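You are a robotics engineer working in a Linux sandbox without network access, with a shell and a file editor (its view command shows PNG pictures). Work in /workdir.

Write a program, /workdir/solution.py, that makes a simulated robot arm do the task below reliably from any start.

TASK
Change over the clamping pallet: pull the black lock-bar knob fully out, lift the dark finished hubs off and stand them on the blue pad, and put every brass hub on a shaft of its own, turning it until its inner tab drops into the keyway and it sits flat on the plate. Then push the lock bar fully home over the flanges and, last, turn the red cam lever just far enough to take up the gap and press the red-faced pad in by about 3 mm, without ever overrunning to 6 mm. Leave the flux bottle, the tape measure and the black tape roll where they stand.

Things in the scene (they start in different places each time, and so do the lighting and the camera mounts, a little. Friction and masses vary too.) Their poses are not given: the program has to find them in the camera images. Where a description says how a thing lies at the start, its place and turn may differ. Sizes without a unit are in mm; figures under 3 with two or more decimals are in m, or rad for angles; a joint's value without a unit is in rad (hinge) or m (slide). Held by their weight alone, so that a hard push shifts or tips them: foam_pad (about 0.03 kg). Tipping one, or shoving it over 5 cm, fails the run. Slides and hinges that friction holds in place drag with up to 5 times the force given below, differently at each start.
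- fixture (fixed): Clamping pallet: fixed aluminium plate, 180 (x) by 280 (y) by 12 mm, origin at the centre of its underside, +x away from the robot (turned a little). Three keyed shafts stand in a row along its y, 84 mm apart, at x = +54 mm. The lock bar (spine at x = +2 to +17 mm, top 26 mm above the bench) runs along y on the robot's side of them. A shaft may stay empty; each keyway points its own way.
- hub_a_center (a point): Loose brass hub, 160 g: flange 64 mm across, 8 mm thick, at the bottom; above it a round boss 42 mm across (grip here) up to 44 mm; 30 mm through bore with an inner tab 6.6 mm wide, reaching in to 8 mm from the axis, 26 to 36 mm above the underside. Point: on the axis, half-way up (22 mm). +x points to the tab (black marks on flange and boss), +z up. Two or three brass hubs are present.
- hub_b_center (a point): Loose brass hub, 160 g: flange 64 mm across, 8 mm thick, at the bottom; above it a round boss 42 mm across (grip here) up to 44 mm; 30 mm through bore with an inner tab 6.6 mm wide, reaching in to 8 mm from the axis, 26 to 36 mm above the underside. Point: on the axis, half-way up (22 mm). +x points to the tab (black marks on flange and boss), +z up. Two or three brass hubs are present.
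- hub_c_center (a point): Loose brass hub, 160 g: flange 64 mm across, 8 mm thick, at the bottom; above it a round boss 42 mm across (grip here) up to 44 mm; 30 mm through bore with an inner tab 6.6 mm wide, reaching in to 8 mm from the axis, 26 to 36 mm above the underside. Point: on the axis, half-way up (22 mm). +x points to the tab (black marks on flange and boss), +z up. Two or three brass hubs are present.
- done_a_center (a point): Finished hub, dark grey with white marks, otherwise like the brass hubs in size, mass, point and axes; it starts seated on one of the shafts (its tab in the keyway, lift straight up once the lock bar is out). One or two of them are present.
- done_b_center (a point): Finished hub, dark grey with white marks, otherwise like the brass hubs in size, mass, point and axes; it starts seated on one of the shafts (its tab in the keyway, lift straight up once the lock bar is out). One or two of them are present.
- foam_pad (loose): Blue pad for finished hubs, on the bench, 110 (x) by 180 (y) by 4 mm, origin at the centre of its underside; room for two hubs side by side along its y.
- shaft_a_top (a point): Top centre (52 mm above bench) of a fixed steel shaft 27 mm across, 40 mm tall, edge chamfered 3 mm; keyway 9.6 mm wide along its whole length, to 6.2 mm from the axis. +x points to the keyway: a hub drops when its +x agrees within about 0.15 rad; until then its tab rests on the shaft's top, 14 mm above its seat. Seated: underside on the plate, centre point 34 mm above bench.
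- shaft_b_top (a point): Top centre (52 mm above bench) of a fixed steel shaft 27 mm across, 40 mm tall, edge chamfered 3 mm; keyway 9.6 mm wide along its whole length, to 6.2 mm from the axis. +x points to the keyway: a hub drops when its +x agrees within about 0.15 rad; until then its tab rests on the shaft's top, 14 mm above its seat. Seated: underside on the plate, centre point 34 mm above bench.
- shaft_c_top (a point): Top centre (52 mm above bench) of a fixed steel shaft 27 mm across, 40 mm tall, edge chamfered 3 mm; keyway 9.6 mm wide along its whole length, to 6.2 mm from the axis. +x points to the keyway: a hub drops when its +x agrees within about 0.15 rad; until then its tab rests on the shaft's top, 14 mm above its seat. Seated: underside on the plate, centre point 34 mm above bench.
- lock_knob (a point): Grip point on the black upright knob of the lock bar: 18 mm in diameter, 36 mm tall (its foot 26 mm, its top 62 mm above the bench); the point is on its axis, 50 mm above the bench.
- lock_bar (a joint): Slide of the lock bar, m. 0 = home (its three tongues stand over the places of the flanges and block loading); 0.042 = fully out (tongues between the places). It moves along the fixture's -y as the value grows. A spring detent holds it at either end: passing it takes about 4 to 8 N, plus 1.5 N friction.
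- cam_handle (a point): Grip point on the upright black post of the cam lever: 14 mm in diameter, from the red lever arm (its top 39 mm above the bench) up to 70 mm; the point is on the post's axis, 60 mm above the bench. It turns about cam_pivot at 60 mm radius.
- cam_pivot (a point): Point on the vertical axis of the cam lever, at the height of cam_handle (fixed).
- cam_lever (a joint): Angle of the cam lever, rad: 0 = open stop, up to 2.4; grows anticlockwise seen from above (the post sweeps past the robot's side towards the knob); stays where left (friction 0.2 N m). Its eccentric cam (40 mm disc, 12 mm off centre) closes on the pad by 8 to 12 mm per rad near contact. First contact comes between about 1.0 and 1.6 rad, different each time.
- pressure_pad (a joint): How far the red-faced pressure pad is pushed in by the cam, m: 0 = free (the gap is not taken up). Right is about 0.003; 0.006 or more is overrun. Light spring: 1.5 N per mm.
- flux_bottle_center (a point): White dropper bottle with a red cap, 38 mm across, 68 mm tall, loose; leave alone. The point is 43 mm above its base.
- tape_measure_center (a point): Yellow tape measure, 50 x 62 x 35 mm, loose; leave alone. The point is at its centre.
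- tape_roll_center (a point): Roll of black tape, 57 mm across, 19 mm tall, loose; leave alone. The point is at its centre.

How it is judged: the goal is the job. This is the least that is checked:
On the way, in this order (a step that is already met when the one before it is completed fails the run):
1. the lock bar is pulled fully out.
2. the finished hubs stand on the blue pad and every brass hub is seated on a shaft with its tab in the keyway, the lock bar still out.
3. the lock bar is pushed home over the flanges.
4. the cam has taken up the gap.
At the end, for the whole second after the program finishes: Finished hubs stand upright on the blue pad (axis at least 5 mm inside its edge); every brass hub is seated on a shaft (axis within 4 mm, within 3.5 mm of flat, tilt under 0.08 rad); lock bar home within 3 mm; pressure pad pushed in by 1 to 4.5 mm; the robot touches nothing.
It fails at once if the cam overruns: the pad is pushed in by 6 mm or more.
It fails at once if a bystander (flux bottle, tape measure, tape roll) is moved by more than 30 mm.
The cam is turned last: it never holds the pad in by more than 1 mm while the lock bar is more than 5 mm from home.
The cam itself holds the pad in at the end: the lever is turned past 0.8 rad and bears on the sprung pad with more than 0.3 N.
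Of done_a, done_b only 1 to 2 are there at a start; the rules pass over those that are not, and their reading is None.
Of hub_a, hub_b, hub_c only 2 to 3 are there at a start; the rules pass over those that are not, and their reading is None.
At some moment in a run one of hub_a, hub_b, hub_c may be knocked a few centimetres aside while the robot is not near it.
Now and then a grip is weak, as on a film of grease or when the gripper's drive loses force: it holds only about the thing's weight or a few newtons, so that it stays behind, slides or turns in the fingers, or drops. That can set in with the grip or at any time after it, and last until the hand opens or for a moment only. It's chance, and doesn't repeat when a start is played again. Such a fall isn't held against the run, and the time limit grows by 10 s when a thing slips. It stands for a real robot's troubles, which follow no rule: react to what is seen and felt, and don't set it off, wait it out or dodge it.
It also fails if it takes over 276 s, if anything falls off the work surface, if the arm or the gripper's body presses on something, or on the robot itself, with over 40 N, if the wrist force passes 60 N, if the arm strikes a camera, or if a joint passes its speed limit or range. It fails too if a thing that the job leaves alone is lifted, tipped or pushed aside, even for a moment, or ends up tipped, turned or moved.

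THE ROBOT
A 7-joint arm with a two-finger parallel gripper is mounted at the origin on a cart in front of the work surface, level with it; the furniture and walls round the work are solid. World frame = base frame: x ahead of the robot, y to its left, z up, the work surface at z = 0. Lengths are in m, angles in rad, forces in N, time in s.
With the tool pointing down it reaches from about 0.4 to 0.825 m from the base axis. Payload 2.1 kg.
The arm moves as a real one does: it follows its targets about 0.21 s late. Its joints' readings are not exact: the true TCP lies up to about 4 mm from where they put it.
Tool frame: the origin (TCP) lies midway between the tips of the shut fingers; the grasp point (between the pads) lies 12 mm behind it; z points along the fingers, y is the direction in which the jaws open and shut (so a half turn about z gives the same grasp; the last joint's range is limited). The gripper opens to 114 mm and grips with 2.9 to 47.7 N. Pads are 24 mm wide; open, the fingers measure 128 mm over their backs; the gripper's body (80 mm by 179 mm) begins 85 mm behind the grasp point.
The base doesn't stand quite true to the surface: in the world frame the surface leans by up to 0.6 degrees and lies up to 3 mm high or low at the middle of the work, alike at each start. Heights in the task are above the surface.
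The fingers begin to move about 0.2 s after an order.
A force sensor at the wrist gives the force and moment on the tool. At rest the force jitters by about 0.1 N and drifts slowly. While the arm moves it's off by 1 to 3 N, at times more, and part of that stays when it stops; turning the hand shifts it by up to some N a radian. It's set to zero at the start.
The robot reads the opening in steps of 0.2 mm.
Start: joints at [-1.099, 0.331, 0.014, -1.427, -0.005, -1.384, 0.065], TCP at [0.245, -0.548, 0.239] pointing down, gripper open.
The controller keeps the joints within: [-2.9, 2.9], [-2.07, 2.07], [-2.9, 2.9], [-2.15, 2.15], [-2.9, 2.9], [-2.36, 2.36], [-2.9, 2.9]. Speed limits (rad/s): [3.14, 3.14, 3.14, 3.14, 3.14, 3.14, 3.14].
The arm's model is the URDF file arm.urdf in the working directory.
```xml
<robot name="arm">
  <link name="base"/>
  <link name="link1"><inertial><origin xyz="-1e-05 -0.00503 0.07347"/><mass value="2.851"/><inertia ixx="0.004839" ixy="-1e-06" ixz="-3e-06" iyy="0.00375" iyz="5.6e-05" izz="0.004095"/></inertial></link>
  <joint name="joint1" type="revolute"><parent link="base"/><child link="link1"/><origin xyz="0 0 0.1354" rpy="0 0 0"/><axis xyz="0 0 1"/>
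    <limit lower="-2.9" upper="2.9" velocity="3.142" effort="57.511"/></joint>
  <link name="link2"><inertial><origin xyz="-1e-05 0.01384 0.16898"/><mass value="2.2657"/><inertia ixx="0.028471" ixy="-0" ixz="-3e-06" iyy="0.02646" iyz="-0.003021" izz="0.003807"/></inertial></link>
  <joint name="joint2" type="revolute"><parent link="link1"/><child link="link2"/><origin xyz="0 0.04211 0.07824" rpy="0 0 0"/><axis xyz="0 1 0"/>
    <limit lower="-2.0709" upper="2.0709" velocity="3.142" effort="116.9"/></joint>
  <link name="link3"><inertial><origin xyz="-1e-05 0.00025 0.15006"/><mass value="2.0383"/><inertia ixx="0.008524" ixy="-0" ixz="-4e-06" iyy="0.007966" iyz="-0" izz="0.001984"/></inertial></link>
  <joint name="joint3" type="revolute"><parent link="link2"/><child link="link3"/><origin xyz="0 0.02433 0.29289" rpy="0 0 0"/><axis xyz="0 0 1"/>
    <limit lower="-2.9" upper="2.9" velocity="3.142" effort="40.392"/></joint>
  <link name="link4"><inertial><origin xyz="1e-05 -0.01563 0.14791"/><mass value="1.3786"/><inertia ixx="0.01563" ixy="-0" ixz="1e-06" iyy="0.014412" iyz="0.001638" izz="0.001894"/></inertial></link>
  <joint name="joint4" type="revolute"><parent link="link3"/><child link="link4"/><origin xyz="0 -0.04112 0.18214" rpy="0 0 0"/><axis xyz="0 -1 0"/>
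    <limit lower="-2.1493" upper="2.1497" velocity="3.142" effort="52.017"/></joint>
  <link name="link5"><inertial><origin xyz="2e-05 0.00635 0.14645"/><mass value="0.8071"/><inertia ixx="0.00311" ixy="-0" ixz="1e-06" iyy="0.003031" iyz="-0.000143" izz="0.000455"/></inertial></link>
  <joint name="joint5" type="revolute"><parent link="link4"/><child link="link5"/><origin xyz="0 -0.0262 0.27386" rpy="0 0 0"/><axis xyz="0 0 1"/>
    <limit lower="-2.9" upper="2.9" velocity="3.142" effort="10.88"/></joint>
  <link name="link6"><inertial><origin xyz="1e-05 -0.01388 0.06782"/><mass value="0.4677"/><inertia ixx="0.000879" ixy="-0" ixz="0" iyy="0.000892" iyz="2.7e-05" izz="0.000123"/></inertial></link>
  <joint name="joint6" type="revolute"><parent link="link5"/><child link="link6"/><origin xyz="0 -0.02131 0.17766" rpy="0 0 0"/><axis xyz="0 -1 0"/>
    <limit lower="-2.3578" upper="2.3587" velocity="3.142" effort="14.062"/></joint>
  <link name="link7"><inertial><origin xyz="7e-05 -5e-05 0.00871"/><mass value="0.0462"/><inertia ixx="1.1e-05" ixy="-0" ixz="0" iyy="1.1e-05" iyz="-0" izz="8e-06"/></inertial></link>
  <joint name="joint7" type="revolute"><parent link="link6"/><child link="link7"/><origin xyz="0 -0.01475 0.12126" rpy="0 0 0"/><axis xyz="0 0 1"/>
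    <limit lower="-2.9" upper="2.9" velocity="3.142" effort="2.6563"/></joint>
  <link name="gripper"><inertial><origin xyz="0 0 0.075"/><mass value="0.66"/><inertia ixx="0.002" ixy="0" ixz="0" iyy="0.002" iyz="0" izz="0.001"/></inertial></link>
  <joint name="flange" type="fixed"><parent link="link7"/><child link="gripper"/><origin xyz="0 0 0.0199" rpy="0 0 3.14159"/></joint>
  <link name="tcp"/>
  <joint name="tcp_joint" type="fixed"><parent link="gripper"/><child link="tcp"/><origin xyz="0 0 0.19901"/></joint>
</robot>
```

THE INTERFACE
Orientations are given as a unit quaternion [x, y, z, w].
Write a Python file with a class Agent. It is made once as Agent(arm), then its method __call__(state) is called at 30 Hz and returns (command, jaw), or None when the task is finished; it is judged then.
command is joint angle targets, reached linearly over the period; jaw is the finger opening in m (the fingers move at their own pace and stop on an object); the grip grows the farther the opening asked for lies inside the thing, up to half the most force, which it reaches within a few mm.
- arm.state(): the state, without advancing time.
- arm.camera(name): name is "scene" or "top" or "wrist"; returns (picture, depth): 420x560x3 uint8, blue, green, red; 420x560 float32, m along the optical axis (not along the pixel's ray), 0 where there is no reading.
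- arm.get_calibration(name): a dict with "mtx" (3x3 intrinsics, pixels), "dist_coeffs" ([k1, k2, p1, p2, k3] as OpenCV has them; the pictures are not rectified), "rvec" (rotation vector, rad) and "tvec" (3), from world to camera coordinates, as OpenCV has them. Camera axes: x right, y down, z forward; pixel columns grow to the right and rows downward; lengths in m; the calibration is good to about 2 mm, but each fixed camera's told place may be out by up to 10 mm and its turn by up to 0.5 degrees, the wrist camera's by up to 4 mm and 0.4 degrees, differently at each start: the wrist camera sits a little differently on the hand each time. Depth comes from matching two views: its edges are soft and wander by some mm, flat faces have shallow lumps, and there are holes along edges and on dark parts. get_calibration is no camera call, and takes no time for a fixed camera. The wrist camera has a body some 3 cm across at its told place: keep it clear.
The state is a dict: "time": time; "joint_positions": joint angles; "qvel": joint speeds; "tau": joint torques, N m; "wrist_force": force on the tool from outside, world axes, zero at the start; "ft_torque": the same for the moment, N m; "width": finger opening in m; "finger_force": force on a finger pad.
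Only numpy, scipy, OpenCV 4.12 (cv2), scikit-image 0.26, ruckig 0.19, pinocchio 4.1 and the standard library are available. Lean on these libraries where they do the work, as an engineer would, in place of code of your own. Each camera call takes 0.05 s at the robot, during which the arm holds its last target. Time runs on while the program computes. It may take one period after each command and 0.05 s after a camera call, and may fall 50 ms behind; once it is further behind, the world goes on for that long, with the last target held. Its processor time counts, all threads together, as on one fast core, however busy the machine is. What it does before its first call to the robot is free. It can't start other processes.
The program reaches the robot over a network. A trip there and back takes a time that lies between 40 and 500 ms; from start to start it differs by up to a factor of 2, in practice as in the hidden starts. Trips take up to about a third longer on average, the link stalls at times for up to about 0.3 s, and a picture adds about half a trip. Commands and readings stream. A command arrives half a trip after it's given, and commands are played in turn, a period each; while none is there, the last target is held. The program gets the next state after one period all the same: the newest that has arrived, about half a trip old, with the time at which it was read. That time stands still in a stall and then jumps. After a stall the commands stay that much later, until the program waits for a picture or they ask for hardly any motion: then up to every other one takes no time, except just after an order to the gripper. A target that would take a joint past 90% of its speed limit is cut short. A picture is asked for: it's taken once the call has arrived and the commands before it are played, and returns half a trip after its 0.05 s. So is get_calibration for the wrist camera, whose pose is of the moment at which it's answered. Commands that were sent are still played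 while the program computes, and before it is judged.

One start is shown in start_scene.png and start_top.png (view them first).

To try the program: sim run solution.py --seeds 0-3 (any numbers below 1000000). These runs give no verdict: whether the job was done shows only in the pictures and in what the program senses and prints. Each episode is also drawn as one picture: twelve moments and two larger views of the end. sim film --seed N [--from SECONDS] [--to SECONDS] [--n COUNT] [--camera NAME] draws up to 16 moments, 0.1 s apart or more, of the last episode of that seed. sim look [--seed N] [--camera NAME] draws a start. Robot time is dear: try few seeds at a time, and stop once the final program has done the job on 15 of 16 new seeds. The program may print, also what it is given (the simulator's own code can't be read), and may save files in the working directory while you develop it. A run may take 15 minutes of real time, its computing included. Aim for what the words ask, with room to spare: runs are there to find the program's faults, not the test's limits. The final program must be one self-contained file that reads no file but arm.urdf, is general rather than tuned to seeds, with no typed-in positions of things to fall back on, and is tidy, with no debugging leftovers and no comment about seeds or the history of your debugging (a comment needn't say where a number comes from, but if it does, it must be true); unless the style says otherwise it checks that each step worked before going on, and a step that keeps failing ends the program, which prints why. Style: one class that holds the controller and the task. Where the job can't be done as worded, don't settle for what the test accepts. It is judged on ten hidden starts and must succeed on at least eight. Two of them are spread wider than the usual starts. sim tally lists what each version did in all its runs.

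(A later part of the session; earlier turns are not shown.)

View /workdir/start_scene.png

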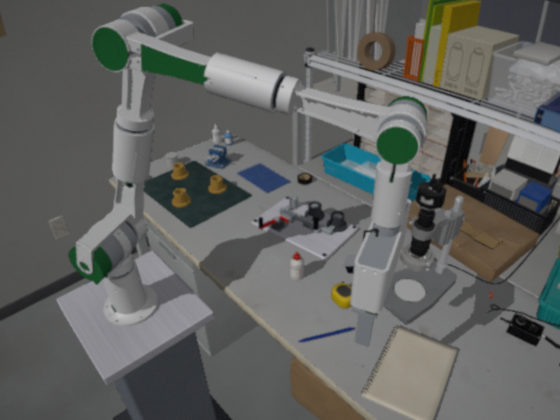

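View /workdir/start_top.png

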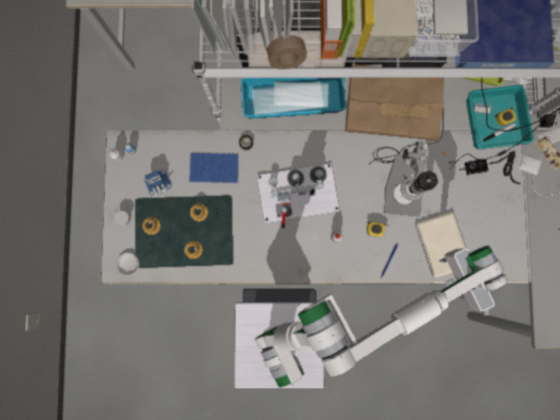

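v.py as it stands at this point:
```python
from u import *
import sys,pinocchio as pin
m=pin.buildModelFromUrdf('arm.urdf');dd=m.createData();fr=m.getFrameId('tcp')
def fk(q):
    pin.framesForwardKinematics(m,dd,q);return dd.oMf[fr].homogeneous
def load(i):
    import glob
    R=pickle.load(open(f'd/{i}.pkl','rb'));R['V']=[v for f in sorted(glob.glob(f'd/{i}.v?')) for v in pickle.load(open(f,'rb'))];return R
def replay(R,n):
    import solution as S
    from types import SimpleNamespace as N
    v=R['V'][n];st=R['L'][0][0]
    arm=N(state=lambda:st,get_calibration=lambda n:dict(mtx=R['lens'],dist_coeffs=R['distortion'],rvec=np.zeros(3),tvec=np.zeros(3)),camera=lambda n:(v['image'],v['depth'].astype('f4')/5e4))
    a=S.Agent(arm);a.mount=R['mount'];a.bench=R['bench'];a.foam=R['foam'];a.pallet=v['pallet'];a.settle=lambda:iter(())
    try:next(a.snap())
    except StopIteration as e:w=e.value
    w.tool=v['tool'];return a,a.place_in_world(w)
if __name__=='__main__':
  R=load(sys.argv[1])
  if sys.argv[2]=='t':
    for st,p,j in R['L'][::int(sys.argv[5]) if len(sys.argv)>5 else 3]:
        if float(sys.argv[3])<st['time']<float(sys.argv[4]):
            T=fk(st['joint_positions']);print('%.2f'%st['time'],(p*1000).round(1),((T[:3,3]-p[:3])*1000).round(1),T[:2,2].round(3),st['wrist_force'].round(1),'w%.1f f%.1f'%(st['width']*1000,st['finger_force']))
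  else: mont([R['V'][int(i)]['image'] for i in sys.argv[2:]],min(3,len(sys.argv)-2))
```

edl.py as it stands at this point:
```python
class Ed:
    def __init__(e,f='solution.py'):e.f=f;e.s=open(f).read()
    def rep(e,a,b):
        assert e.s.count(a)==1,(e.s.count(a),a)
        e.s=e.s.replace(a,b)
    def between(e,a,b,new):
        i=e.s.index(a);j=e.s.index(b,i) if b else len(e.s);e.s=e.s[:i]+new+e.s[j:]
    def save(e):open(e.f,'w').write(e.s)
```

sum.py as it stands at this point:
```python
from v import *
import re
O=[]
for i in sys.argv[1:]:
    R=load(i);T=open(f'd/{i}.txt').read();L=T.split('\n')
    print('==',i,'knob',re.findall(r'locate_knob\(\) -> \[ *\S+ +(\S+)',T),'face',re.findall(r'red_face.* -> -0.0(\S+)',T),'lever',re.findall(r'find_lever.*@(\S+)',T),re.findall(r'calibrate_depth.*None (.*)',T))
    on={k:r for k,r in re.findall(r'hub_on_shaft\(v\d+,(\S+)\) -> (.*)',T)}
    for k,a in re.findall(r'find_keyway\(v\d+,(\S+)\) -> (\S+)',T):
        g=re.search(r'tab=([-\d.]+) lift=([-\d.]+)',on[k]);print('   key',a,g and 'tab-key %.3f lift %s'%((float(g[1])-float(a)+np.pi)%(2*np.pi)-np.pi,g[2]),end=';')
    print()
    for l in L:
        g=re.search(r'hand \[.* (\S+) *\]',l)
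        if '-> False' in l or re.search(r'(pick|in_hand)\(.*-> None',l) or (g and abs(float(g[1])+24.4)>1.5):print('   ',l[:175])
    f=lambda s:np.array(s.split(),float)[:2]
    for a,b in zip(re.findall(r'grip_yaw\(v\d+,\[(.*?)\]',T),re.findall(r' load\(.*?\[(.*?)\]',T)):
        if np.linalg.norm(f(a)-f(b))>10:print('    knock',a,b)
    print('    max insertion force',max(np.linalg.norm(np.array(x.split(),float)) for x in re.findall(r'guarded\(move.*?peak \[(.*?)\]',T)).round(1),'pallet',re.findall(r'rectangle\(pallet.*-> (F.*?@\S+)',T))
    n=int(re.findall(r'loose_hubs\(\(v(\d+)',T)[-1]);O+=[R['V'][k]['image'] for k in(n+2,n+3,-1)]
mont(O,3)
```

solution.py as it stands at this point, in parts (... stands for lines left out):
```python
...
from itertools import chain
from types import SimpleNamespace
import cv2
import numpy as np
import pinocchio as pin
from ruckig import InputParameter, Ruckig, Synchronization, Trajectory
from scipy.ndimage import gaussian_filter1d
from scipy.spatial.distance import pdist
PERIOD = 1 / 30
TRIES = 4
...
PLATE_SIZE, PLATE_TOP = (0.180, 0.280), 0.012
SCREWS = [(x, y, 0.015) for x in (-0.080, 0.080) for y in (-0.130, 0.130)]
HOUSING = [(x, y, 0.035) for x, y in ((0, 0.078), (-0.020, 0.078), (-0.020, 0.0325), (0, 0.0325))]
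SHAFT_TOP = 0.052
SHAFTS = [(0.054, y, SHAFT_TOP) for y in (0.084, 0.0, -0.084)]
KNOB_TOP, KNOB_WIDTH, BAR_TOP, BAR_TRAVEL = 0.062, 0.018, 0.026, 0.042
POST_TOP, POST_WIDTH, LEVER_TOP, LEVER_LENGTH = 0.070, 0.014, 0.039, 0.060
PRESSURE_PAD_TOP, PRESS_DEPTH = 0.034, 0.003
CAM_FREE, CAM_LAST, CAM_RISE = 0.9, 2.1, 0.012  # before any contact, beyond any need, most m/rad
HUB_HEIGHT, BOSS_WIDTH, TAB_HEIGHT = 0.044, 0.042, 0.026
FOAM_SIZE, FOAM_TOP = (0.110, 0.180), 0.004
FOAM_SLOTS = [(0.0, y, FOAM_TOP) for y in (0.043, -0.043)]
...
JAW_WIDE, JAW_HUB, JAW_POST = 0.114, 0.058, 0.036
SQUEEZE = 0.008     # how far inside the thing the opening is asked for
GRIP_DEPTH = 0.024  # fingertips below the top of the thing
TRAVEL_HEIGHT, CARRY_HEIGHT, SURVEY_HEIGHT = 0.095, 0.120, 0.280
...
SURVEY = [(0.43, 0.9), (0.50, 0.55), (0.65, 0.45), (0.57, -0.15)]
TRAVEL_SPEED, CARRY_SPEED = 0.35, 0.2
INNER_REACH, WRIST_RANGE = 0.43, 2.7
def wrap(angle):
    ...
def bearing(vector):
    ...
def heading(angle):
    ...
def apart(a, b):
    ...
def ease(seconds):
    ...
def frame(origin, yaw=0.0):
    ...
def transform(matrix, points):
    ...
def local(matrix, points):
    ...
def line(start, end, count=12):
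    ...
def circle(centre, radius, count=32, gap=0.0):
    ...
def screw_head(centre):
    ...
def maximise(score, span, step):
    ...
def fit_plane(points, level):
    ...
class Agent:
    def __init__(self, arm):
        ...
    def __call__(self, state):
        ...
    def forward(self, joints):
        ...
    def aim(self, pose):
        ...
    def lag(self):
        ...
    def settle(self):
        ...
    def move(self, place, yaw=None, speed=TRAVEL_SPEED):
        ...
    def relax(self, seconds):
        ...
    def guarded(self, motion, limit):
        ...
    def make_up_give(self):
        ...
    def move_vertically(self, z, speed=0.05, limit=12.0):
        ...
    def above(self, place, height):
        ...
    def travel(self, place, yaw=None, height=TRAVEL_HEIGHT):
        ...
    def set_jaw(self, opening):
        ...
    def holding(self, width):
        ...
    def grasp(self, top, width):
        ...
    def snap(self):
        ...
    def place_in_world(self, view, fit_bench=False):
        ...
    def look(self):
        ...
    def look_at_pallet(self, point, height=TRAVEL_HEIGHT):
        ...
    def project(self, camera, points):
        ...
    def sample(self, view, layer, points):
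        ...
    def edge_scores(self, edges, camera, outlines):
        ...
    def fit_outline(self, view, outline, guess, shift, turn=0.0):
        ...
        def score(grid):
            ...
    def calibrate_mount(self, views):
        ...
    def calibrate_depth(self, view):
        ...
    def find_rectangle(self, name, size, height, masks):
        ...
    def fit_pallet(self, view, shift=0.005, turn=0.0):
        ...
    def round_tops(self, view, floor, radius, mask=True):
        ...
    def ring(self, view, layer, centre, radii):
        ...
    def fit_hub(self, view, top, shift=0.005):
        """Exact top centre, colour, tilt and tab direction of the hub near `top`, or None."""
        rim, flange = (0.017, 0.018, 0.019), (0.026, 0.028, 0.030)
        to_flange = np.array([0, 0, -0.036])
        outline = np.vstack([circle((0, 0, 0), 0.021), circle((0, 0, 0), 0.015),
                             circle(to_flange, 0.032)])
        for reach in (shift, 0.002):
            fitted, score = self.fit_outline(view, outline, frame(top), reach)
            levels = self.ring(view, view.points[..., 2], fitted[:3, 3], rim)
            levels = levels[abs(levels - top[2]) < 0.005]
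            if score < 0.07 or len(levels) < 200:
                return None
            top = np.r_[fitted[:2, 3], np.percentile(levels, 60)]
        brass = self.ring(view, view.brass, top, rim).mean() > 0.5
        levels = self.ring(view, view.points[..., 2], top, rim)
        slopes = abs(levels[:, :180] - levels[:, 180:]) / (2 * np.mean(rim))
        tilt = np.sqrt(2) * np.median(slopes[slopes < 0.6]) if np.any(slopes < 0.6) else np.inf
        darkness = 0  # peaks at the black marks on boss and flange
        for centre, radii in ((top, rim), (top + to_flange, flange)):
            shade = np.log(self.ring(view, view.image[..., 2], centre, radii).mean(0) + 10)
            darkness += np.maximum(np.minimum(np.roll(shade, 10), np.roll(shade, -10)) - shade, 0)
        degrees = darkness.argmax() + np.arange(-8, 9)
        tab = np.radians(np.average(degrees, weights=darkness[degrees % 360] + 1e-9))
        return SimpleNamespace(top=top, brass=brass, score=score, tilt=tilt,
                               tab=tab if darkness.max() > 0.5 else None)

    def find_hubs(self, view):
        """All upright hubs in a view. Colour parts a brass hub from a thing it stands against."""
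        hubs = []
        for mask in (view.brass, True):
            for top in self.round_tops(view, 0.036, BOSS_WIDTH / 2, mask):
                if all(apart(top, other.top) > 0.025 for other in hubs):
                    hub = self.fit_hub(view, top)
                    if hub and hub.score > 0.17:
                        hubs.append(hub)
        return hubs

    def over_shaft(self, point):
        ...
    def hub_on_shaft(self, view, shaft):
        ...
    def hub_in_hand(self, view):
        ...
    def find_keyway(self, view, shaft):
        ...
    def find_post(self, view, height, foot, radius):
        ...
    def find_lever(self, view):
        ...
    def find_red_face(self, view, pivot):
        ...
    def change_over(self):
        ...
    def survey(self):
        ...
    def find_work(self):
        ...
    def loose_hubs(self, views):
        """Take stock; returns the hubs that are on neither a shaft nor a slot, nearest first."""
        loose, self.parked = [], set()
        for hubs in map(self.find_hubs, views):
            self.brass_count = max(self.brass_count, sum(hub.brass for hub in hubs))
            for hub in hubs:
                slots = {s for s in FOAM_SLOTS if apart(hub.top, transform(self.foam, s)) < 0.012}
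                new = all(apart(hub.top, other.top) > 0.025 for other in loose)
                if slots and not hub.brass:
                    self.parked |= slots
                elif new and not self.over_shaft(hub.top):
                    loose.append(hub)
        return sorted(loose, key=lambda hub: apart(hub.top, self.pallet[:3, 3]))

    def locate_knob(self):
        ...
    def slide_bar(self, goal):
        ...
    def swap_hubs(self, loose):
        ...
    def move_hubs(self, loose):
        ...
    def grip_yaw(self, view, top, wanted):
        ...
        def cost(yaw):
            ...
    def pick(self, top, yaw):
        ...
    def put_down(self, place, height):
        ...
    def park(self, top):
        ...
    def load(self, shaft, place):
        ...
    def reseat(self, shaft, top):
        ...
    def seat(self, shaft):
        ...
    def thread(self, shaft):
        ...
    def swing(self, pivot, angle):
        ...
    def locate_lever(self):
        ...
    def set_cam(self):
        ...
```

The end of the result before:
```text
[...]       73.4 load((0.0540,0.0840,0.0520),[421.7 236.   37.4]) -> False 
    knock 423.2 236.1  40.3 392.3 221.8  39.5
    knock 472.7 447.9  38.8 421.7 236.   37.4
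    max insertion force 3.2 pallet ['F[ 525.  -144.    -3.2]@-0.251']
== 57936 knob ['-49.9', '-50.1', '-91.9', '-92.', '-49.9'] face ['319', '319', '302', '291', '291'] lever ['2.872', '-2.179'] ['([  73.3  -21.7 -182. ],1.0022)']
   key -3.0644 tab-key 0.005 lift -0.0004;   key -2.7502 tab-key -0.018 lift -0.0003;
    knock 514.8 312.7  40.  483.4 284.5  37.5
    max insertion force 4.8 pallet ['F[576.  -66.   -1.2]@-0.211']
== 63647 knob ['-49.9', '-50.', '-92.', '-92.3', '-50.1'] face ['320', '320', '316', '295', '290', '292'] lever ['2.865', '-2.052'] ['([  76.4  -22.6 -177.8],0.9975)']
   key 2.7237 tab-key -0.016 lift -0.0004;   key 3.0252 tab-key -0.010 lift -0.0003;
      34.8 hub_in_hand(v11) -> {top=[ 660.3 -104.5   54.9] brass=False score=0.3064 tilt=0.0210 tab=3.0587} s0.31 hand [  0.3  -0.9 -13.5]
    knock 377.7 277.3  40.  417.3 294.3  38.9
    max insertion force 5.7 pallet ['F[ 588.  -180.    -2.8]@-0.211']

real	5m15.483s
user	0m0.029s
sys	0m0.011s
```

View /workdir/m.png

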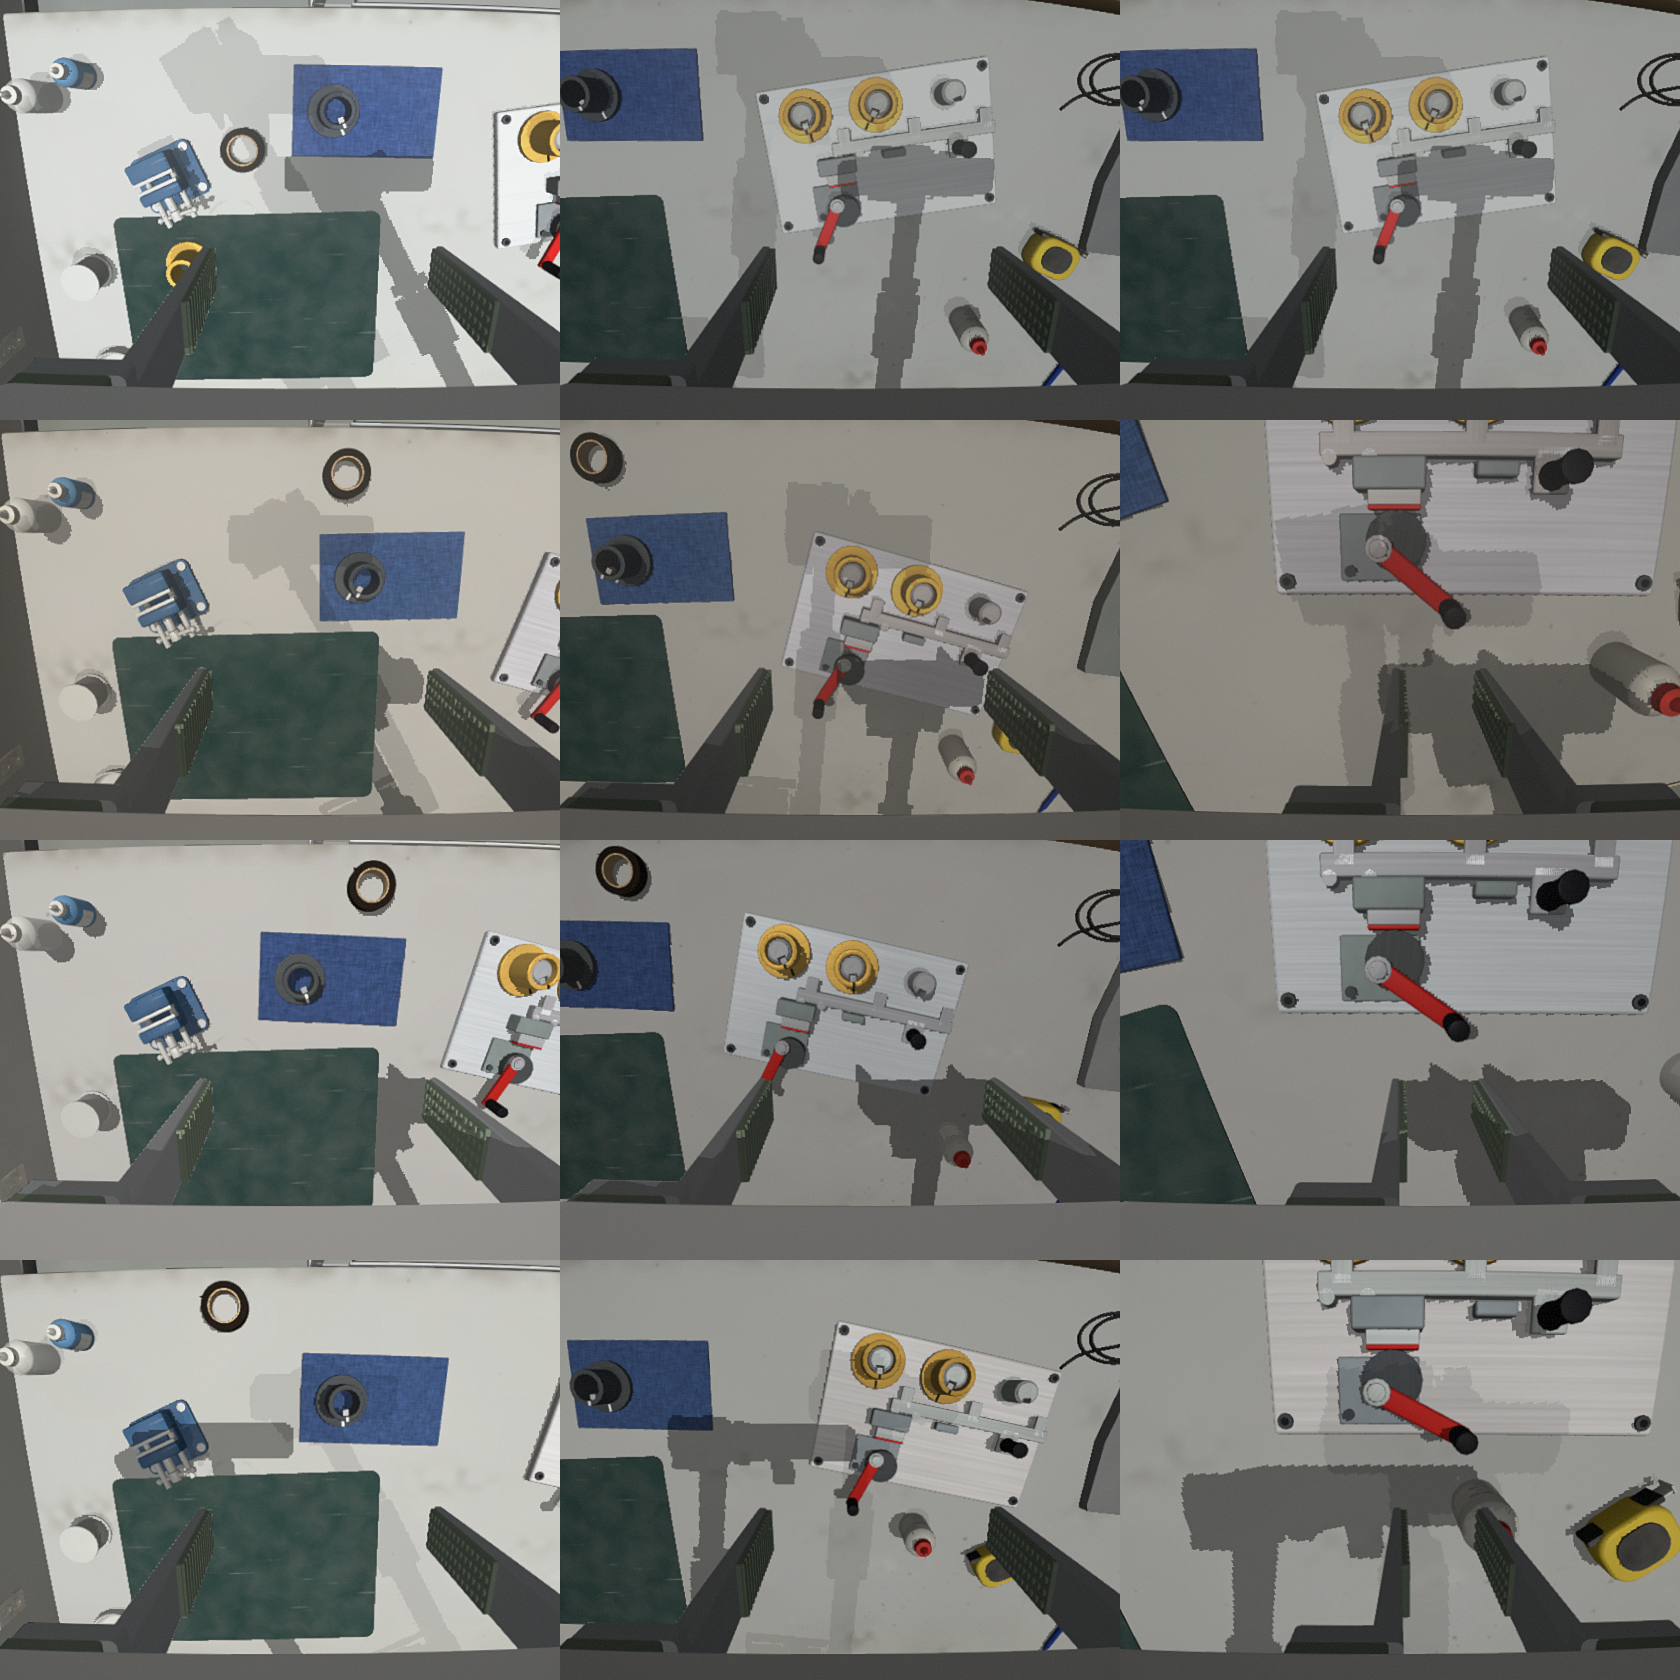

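```bash
cd /workdir; grep -E "loose_hubs|move_hubs" d/38327.txt | cut -c1-330 | head -5; python3 - <<'E'
from v import *
from solution import *
R=load('38327');N=len(R['V']);O=[]
for n in(1,2,3,N-4,N-3):
    a,w=replay(R,n);O.append(np.vstack([w.image,col(w.height)]))
    for mk in(w.brass,True):print(n,[(t,a.fit_hub(w,t)) for t in a.round_tops(w,.036,.021,mk)])
mont(O[:2]+O[3:],4)
E
```

View /workdir/m.png

```text
  13.3 loose_hubs((v1,v2,v3,v4)) -> ({top=[416.2 333.4  37.6] brass=True score=0.4412 tilt=0.0999 tab=2.0815},{top=[327.5 294.7  37.6] brass=True score=0.4109 tilt=0.1709 tab=0.7593},{top=[471.2 426.9  37.2] brass=False score=0.2119 tilt=0.0000 tab=3.5070}) s0.08 cpu0.25
  90.7 move_hubs(({top=[416.2 333.4  37.6] brass=True score=0.4412 tilt=0.0999 tab=2.0815},{top=[327.5 294.7  37.6] brass=True score=0.4109 tilt=0.1709 tab=0.7593},{top=[471.2 426.9  37.2] brass=False score=0.2119 tilt=0.0000 tab=3.5070})) -> 2 
 100.3 loose_hubs((v27,v28,v29,v30)) -> ({top=[470.  427.9  37.3] brass=False score=0.2269 tilt=0.0000 tab=3.5027}) s0.07 cpu0.19
 102.2 move_hubs(({top=[470.  427.9  37.3] brass=False score=0.2269 tilt=0.0000 tab=3.5027})) -> 2 
 111.9 loose_hubs((v32,v33,v34,v35)) -> ({top=[469.9 427.9  37.2] brass=False score=0.2249 tilt=0.0000 tab=3.5062}) s0.06 cpu0.17
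1 [(array([0.4649, 0.4276, 0.0352]), namespace(top=array([0.4716, 0.4272, 0.0353]), brass=np.False_, score=np.float32(0.21395417), tilt=np.float64(0.0), tab=np.float64(3.507976397192165))), (array([0.4149, 0.3321, 0.036 ]), namespace(top=array([0.4165, 0.3331, 0.0357]), brass=np.True_, score=np.float32(0.44183946), tilt=np.float64(0.0986932848901142), tab=np.float64(2.0772299376230996))), (array([0.3262, 0.2955, 0.0362]), namespace(top=array([0.3275, 0.2944, 0.0357]), brass=np.True_, score=np.float32(0.40901652), tilt=np.float64(0.14677266818697657), tab=np.float64(0.7627639700327394)))]
1 [(array([0.4565, 0.5654, 0.0293]), namespace(top=array([0.4516, 0.5627, 0.0287]), brass=np.False_, score=np.float32(0.08313873), tilt=np.float64(0.04665758570412767), tab=None)), (array([0.4649, 0.4276, 0.0352]), namespace(top=array([0.4716, 0.4272, 0.0353]), brass=np.False_, score=np.float32(0.21395355), tilt=np.float64(0.0), tab=np.float64(3.507976397192165))), (array([0.4149, 0.3321, 0.036 ]), namespace(top=array([0.4165, 0.3332, 0.0357]), brass=np.True_, score=np.float32(0.44184065), tilt=np.float64(0.09871055339054574), tab=np.float64(2.079399976127144))), (array([0.3262, 0.2955, 0.0362]), namespace(top=array([0.3275, 0.2944, 0.0357]), brass=np.True_, score=np.float32(0.40901652), tilt=np.float64(0.14677266818697657), tab=np.float64(0.7627639700327394)))]
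2 [(array([0.4689, 0.426 , 0.0344]), namespace(top=array([0.4694, 0.4276, 0.0342]), brass=np.True_, score=np.float32(0.48934707), tilt=np.float64(0.07789564444028794), tab=np.float64(3.4940011319921234))), (array([0.4154, 0.3325, 0.0353]), namespace(top=array([0.4134, 0.3338, 0.0344]), brass=np.True_, score=np.float32(0.45686758), tilt=np.float64(0.15742480853262705), tab=np.float64(2.0683463198112007))), (array([0.3251, 0.2935, 0.0354]), namespace(top=array([0.3245, 0.2954, 0.0349]), brass=np.True_, score=np.float32(0.4662554), tilt=np.float64(0.10152202623834798), tab=np.float64(0.7440313249140551)))]
2 [(array([0.4689, 0.426 , 0.0344]), namespace(top=array([0.4694, 0.4276, 0.0342]), brass=np.True_, score=np.float32(0.48933157), tilt=np.float64(0.07789564444028794), tab=np.float64(3.4940011319921234))), (array([0.4541, 0.5647, 0.0293]), namespace(top=array([0.4581, 0.5627, 0.0285]), brass=np.False_, score=np.float32(0.07874607), tilt=np.float64(0.05140792334084902), tab=None)), (array([0.4154, 0.3325, 0.0353]), namespace(top=array([0.4134, 0.3338, 0.0344]), brass=np.True_, score=np.float32(0.45699382), tilt=np.float64(0.15742480853262705), tab=np.float64(2.0683363538821875))), (array([0.3251, 0.2935, 0.0354]), namespace(top=array([0.3245, 0.2954, 0.0349]), brass=np.True_, score=np.float32(0.46621013), tilt=np.float64(0.10152202623834798), tab=np.float64(0.7440313249140551)))]
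3 [(array([0.4786, 0.4265, 0.0418]), None), (array([0.4117, 0.3338, 0.0356]), namespace(top=array([0.4109, 0.335 , 0.0355]), brass=np.True_, score=np.float32(0.48985723), tilt=np.float64(0.06746422626222968), tab=np.float64(2.0742041286920276))), (array([0.323 , 0.2971, 0.036 ]), namespace(top=array([0.3216, 0.2966, 0.0358]), brass=np.True_, score=np.float32(0.44502476), tilt=np.float64(0.11826391057834465), tab=np.float64(0.7484665569734403)))]
3 [(array([ 0.4961, -0.0463,  0.0365]), namespace(top=array([ 0.4886, -0.0526,  0.0357]), brass=np.False_, score=np.float32(0.09003853), tilt=np.float64(0.6947189065933), tab=np.float64(0.21314142955100887))), (array([0.4786, 0.4265, 0.0418]), None), (array([0.4512, 0.5673, 0.0295]), namespace(top=array([0.4568, 0.5653, 0.0292]), brass=np.False_, score=np.float32(0.10269549), tilt=np.float64(0.02411857064616511), tab=None)), (array([0.4117, 0.3338, 0.0355]), namespace(top=array([0.4109, 0.335 , 0.0355]), brass=np.True_, score=np.float32(0.4899092), tilt=np.float64(0.06746422626222968), tab=np.float64(2.0742041286920276))), (array([0.323 , 0.2971, 0.036 ]), namespace(top=array([0.3216, 0.2966, 0.0358]), brass=np.True_, score=np.float32(0.44502068), tilt=np.float64(0.11826391057834465), tab=np.float64(0.7484665569734403)))]
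62 [(array([0.4652, 0.4275, 0.0351]), namespace(top=array([0.4704, 0.4283, 0.0352]), brass=np.False_, score=np.float32(0.22813569), tilt=np.float64(0.0), tab=np.float64(3.5067173569456416)))]
62 [(array([0.4548, 0.5669, 0.0293]), namespace(top=array([0.4503, 0.5636, 0.0288]), brass=np.False_, score=np.float32(0.084534496), tilt=np.float64(0.03742610879122591), tab=None)), (array([0.4652, 0.4275, 0.0351]), namespace(top=array([0.4705, 0.4283, 0.0352]), brass=np.False_, score=np.float32(0.22798413), tilt=np.float64(0.0), tab=np.float64(3.505070311216871)))]
63 [(array([0.4692, 0.4261, 0.0345]), namespace(top=array([0.4696, 0.4273, 0.0346]), brass=np.True_, score=np.float32(0.48260817), tilt=np.float64(0.06652455642095034), tab=np.float64(3.4897289327220506)))]
63 [(array([0.4692, 0.4261, 0.0345]), namespace(top=array([0.4696, 0.4273, 0.0346]), brass=np.True_, score=np.float32(0.48260793), tilt=np.float64(0.06652455642095034), tab=np.float64(3.4897289327220506))), (array([0.454 , 0.5647, 0.0292]), namespace(top=array([0.458 , 0.5627, 0.0286]), brass=np.False_, score=np.float32(0.0793751), tilt=np.float64(0.03455935479055913), tab=None))]
```

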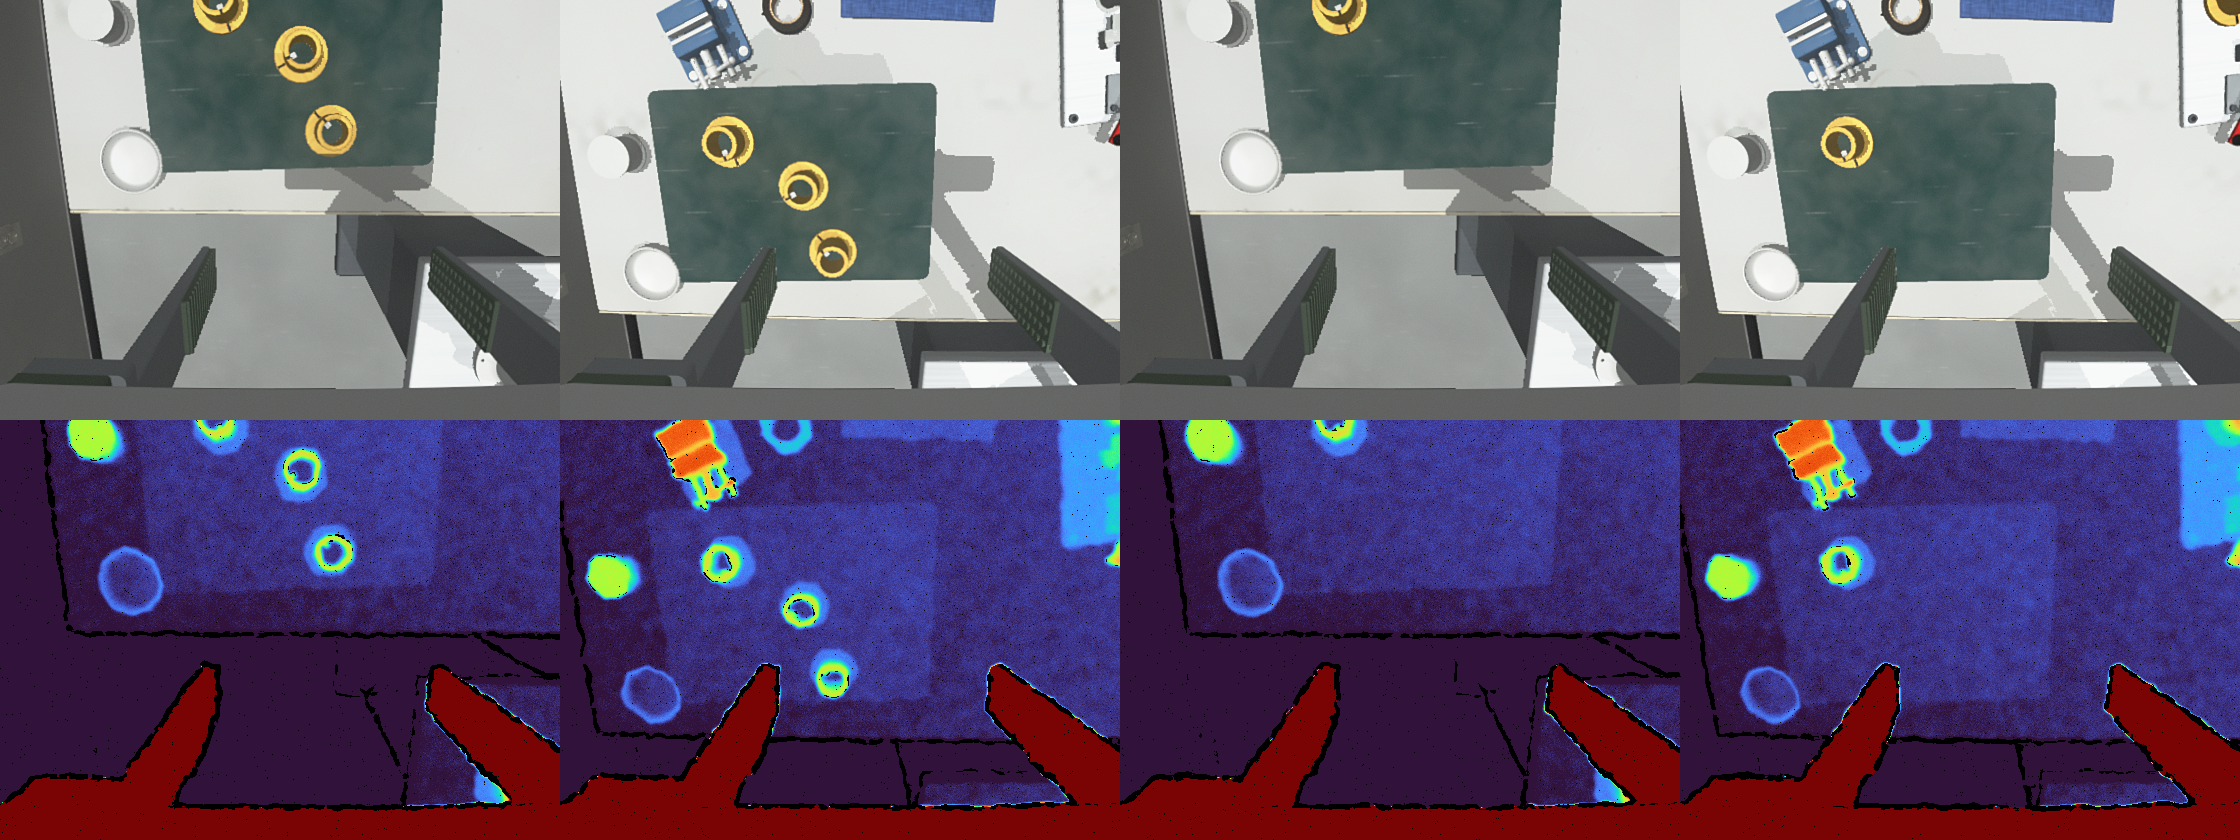

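```bash
cd /workdir; python3 - <<'E'
from edl import Ed
e=Ed()
e.rep("""            levels = levels[abs(levels - top[2]) < 0.005]
            if score < 0.07 or len(levels) < 200:
                return None
            top = np.r_[fitted[:2, 3], np.percentile(levels, 60)]
        brass = self.ring(view, view.brass, top, rim).mean() > 0.5
        levels = self.ring(view, view.points[..., 2], top, rim)
""","""            visible = abs(levels - top[2]) < 0.005
            if score < 0.07 or visible.sum() < 200:
                return None
            top = np.r_[fitted[:2, 3], np.percentile(levels[visible], 60)]
        brass = self.ring(view, view.brass, top, rim)[visible].mean() > 0.5
""")
e.rep("""        for mask in (view.brass, True):
            for top in self.round_tops(view, 0.036, BOSS""","""        for mask, floor in ((view.brass, 0.028), (True, 0.036)):
            for top in self.round_tops(view, floor, BOSS""")
e.between("        for hubs in map(self.find_hubs, views):","        return sorted(loose",'''        sightings = [self.find_hubs(view) for view in views]
        for hubs in sightings:
            self.brass_count = max(self.brass_count, sum(hub.brass for hub in hubs))
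        for hub in sorted(chain(*sightings), key=lambda hub: -hub.score):
            slots = {s for s in FOAM_SLOTS if apart(hub.top, transform(self.foam, s)) < 0.012}
            new = all(apart(hub.top, other.top) > 0.05 for other in loose)
            if slots and not hub.brass:
                self.parked |= slots
            elif new and not self.over_shaft(hub.top):
                loose.append(hub)
''')
e.save()
E
cp old/44402* old/63980* old/75472* d/
cat > a7.py <<'E'
from v import *
from solution import *
import re,glob
for f in sorted(glob.glob('d/*.txt')):
    i=f[2:7];R=load(i);T=open(f).read();g=float(re.findall(r'calibrate_depth.*,(\S+)\)',T)[0])
    S=re.findall(r'loose_hubs\(\(v(\d+)',T)
    for n in map(int,S[:2]+S[-1:]):
        W=[replay(R,n+k)[1] for k in range(4)];a,_=replay(R,7);a.depth_gain=g;W=[a.place_in_world(w) for w in W]
        L=a.loose_hubs(W);al=[(int(h.brass),round(float(h.score),2),(h.top*1000).round().tolist()) for w in W for mk,fl in((w.brass,.028),(True,.036)) for h in[a.fit_hub(w,t) for t in a.round_tops(w,fl,.021,mk)] if h and .11<h.score<.25]
        print(i,n,a.brass_count,len(a.parked),[int(h.brass) for h in L],[len(a.find_hubs(w)) for w in W],al)
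    w=W[3];h=w.height[cv2.erode(w.red.astype('u1'),np.ones((3,3)))>0];print('  tallest red',np.sort(h[h<.15])[-5:]);h=W[2].height[100:230,100:240];print('  vise',np.nanpercentile(h,99.9))
E
python3 a7.py
```

```text
38327 1 3 0 [1, 1, 1] [3, 3, 2, 1] [(1, 0.21, [471.0, 427.0, 37.0]), (1, 0.21, [471.0, 427.0, 37.0])]
38327 27 2 1 [1] [1, 1, 2, 3] [(1, 0.23, [470.0, 428.0, 37.0]), (1, 0.23, [470.0, 428.0, 37.0]), (1, 0.19, [642.0, -22.0, 54.0]), (1, 0.12, [474.0, 428.0, 35.0]), (1, 0.19, [642.0, -22.0, 54.0])]
38327 62 2 1 [1] [1, 1, 2, 3] [(1, 0.23, [470.0, 428.0, 37.0]), (1, 0.23, [470.0, 428.0, 37.0]), (1, 0.2, [642.0, -22.0, 54.0]), (1, 0.2, [642.0, -22.0, 53.0])]
  tallest red [0.0805 0.0807 0.081  0.0813 0.0814]
  vise 0.06406046255775638
44402 1 3 0 [1, 1, 1] [3, 3, 2, 2] []
44402 14 3 0 [0, 1, 1, 1] [3, 3, 4, 1] []
44402 40 1 1 [1] [1, 2, 2, 1] [(0, 0.22, [613.0, 321.0, 40.0])]
  tallest red [0.0792 0.0792 0.0794 0.0795 0.0804]
  vise 0.06297752257161585
52699 1 2 0 [1, 1] [2, 2, 1, 2] [(1, 0.19, [474.0, 448.0, 37.0])]
52699 23 1 1 [1] [0, 2, 1, 2] [(0, 0.21, [614.0, 200.0, 42.0])]
52699 33 2 1 [] [0, 1, 1, 3] [(0, 0.21, [614.0, 200.0, 42.0])]
  tallest red [0.0793 0.0793 0.0794 0.0795 0.0796]
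  vise 0.06447862580244548
57936 1 2 0 [1, 1] [1, 2, 3, 2] []
57936 27 2 1 [] [0, 0, 2, 2] []
57936 27 2 1 [] [0, 0, 2, 2] []
  tallest red [0.0813 0.0814 0.082  0.0824 0.1358]
  vise 0.06465736053595528
63647 1 2 0 [1, 1] [2, 2, 2, 2] []
63647 29 2 1 [] [0, 0, 1, 3] []
63647 29 2 1 [] [0, 0, 1, 3] []
  tallest red [0.0807 0.0813 0.0817 0.0825 0.0828]
  vise 0.0638803809057812
63980 1 3 0 [1, 1, 1] [2, 3, 4, 3] [(0, 0.22, [703.0, -11.0, 53.0]), (1, 0.13, [343.0, 331.0, 36.0])]
63980 33 3 2 [1, 1, 1] [2, 3, 4, 3] []
63980 77 3 2 [] [0, 0, 2, 5] [(1, 0.17, [701.0, -8.0, 51.0]), (1, 0.17, [701.0, -8.0, 51.0])]
  tallest red [0.0803 0.0803 0.0807 0.0807 0.0811]
  vise 0.0645046352859771
75472 1 2 0 [1, 1] [1, 2, 2, 2] []
75472 14 2 0 [0, 1, 1] [1, 3, 3, 2] [(0, 0.21, [618.0, 166.0, 41.0])]
75472 58 2 1 [] [0, 1, 1, 3] [(0, 0.24, [612.0, 190.0, 41.0])]
  tallest red [0.0817 0.0818 0.0818 0.082  0.0825]
  vise 0.06414139268469213
```

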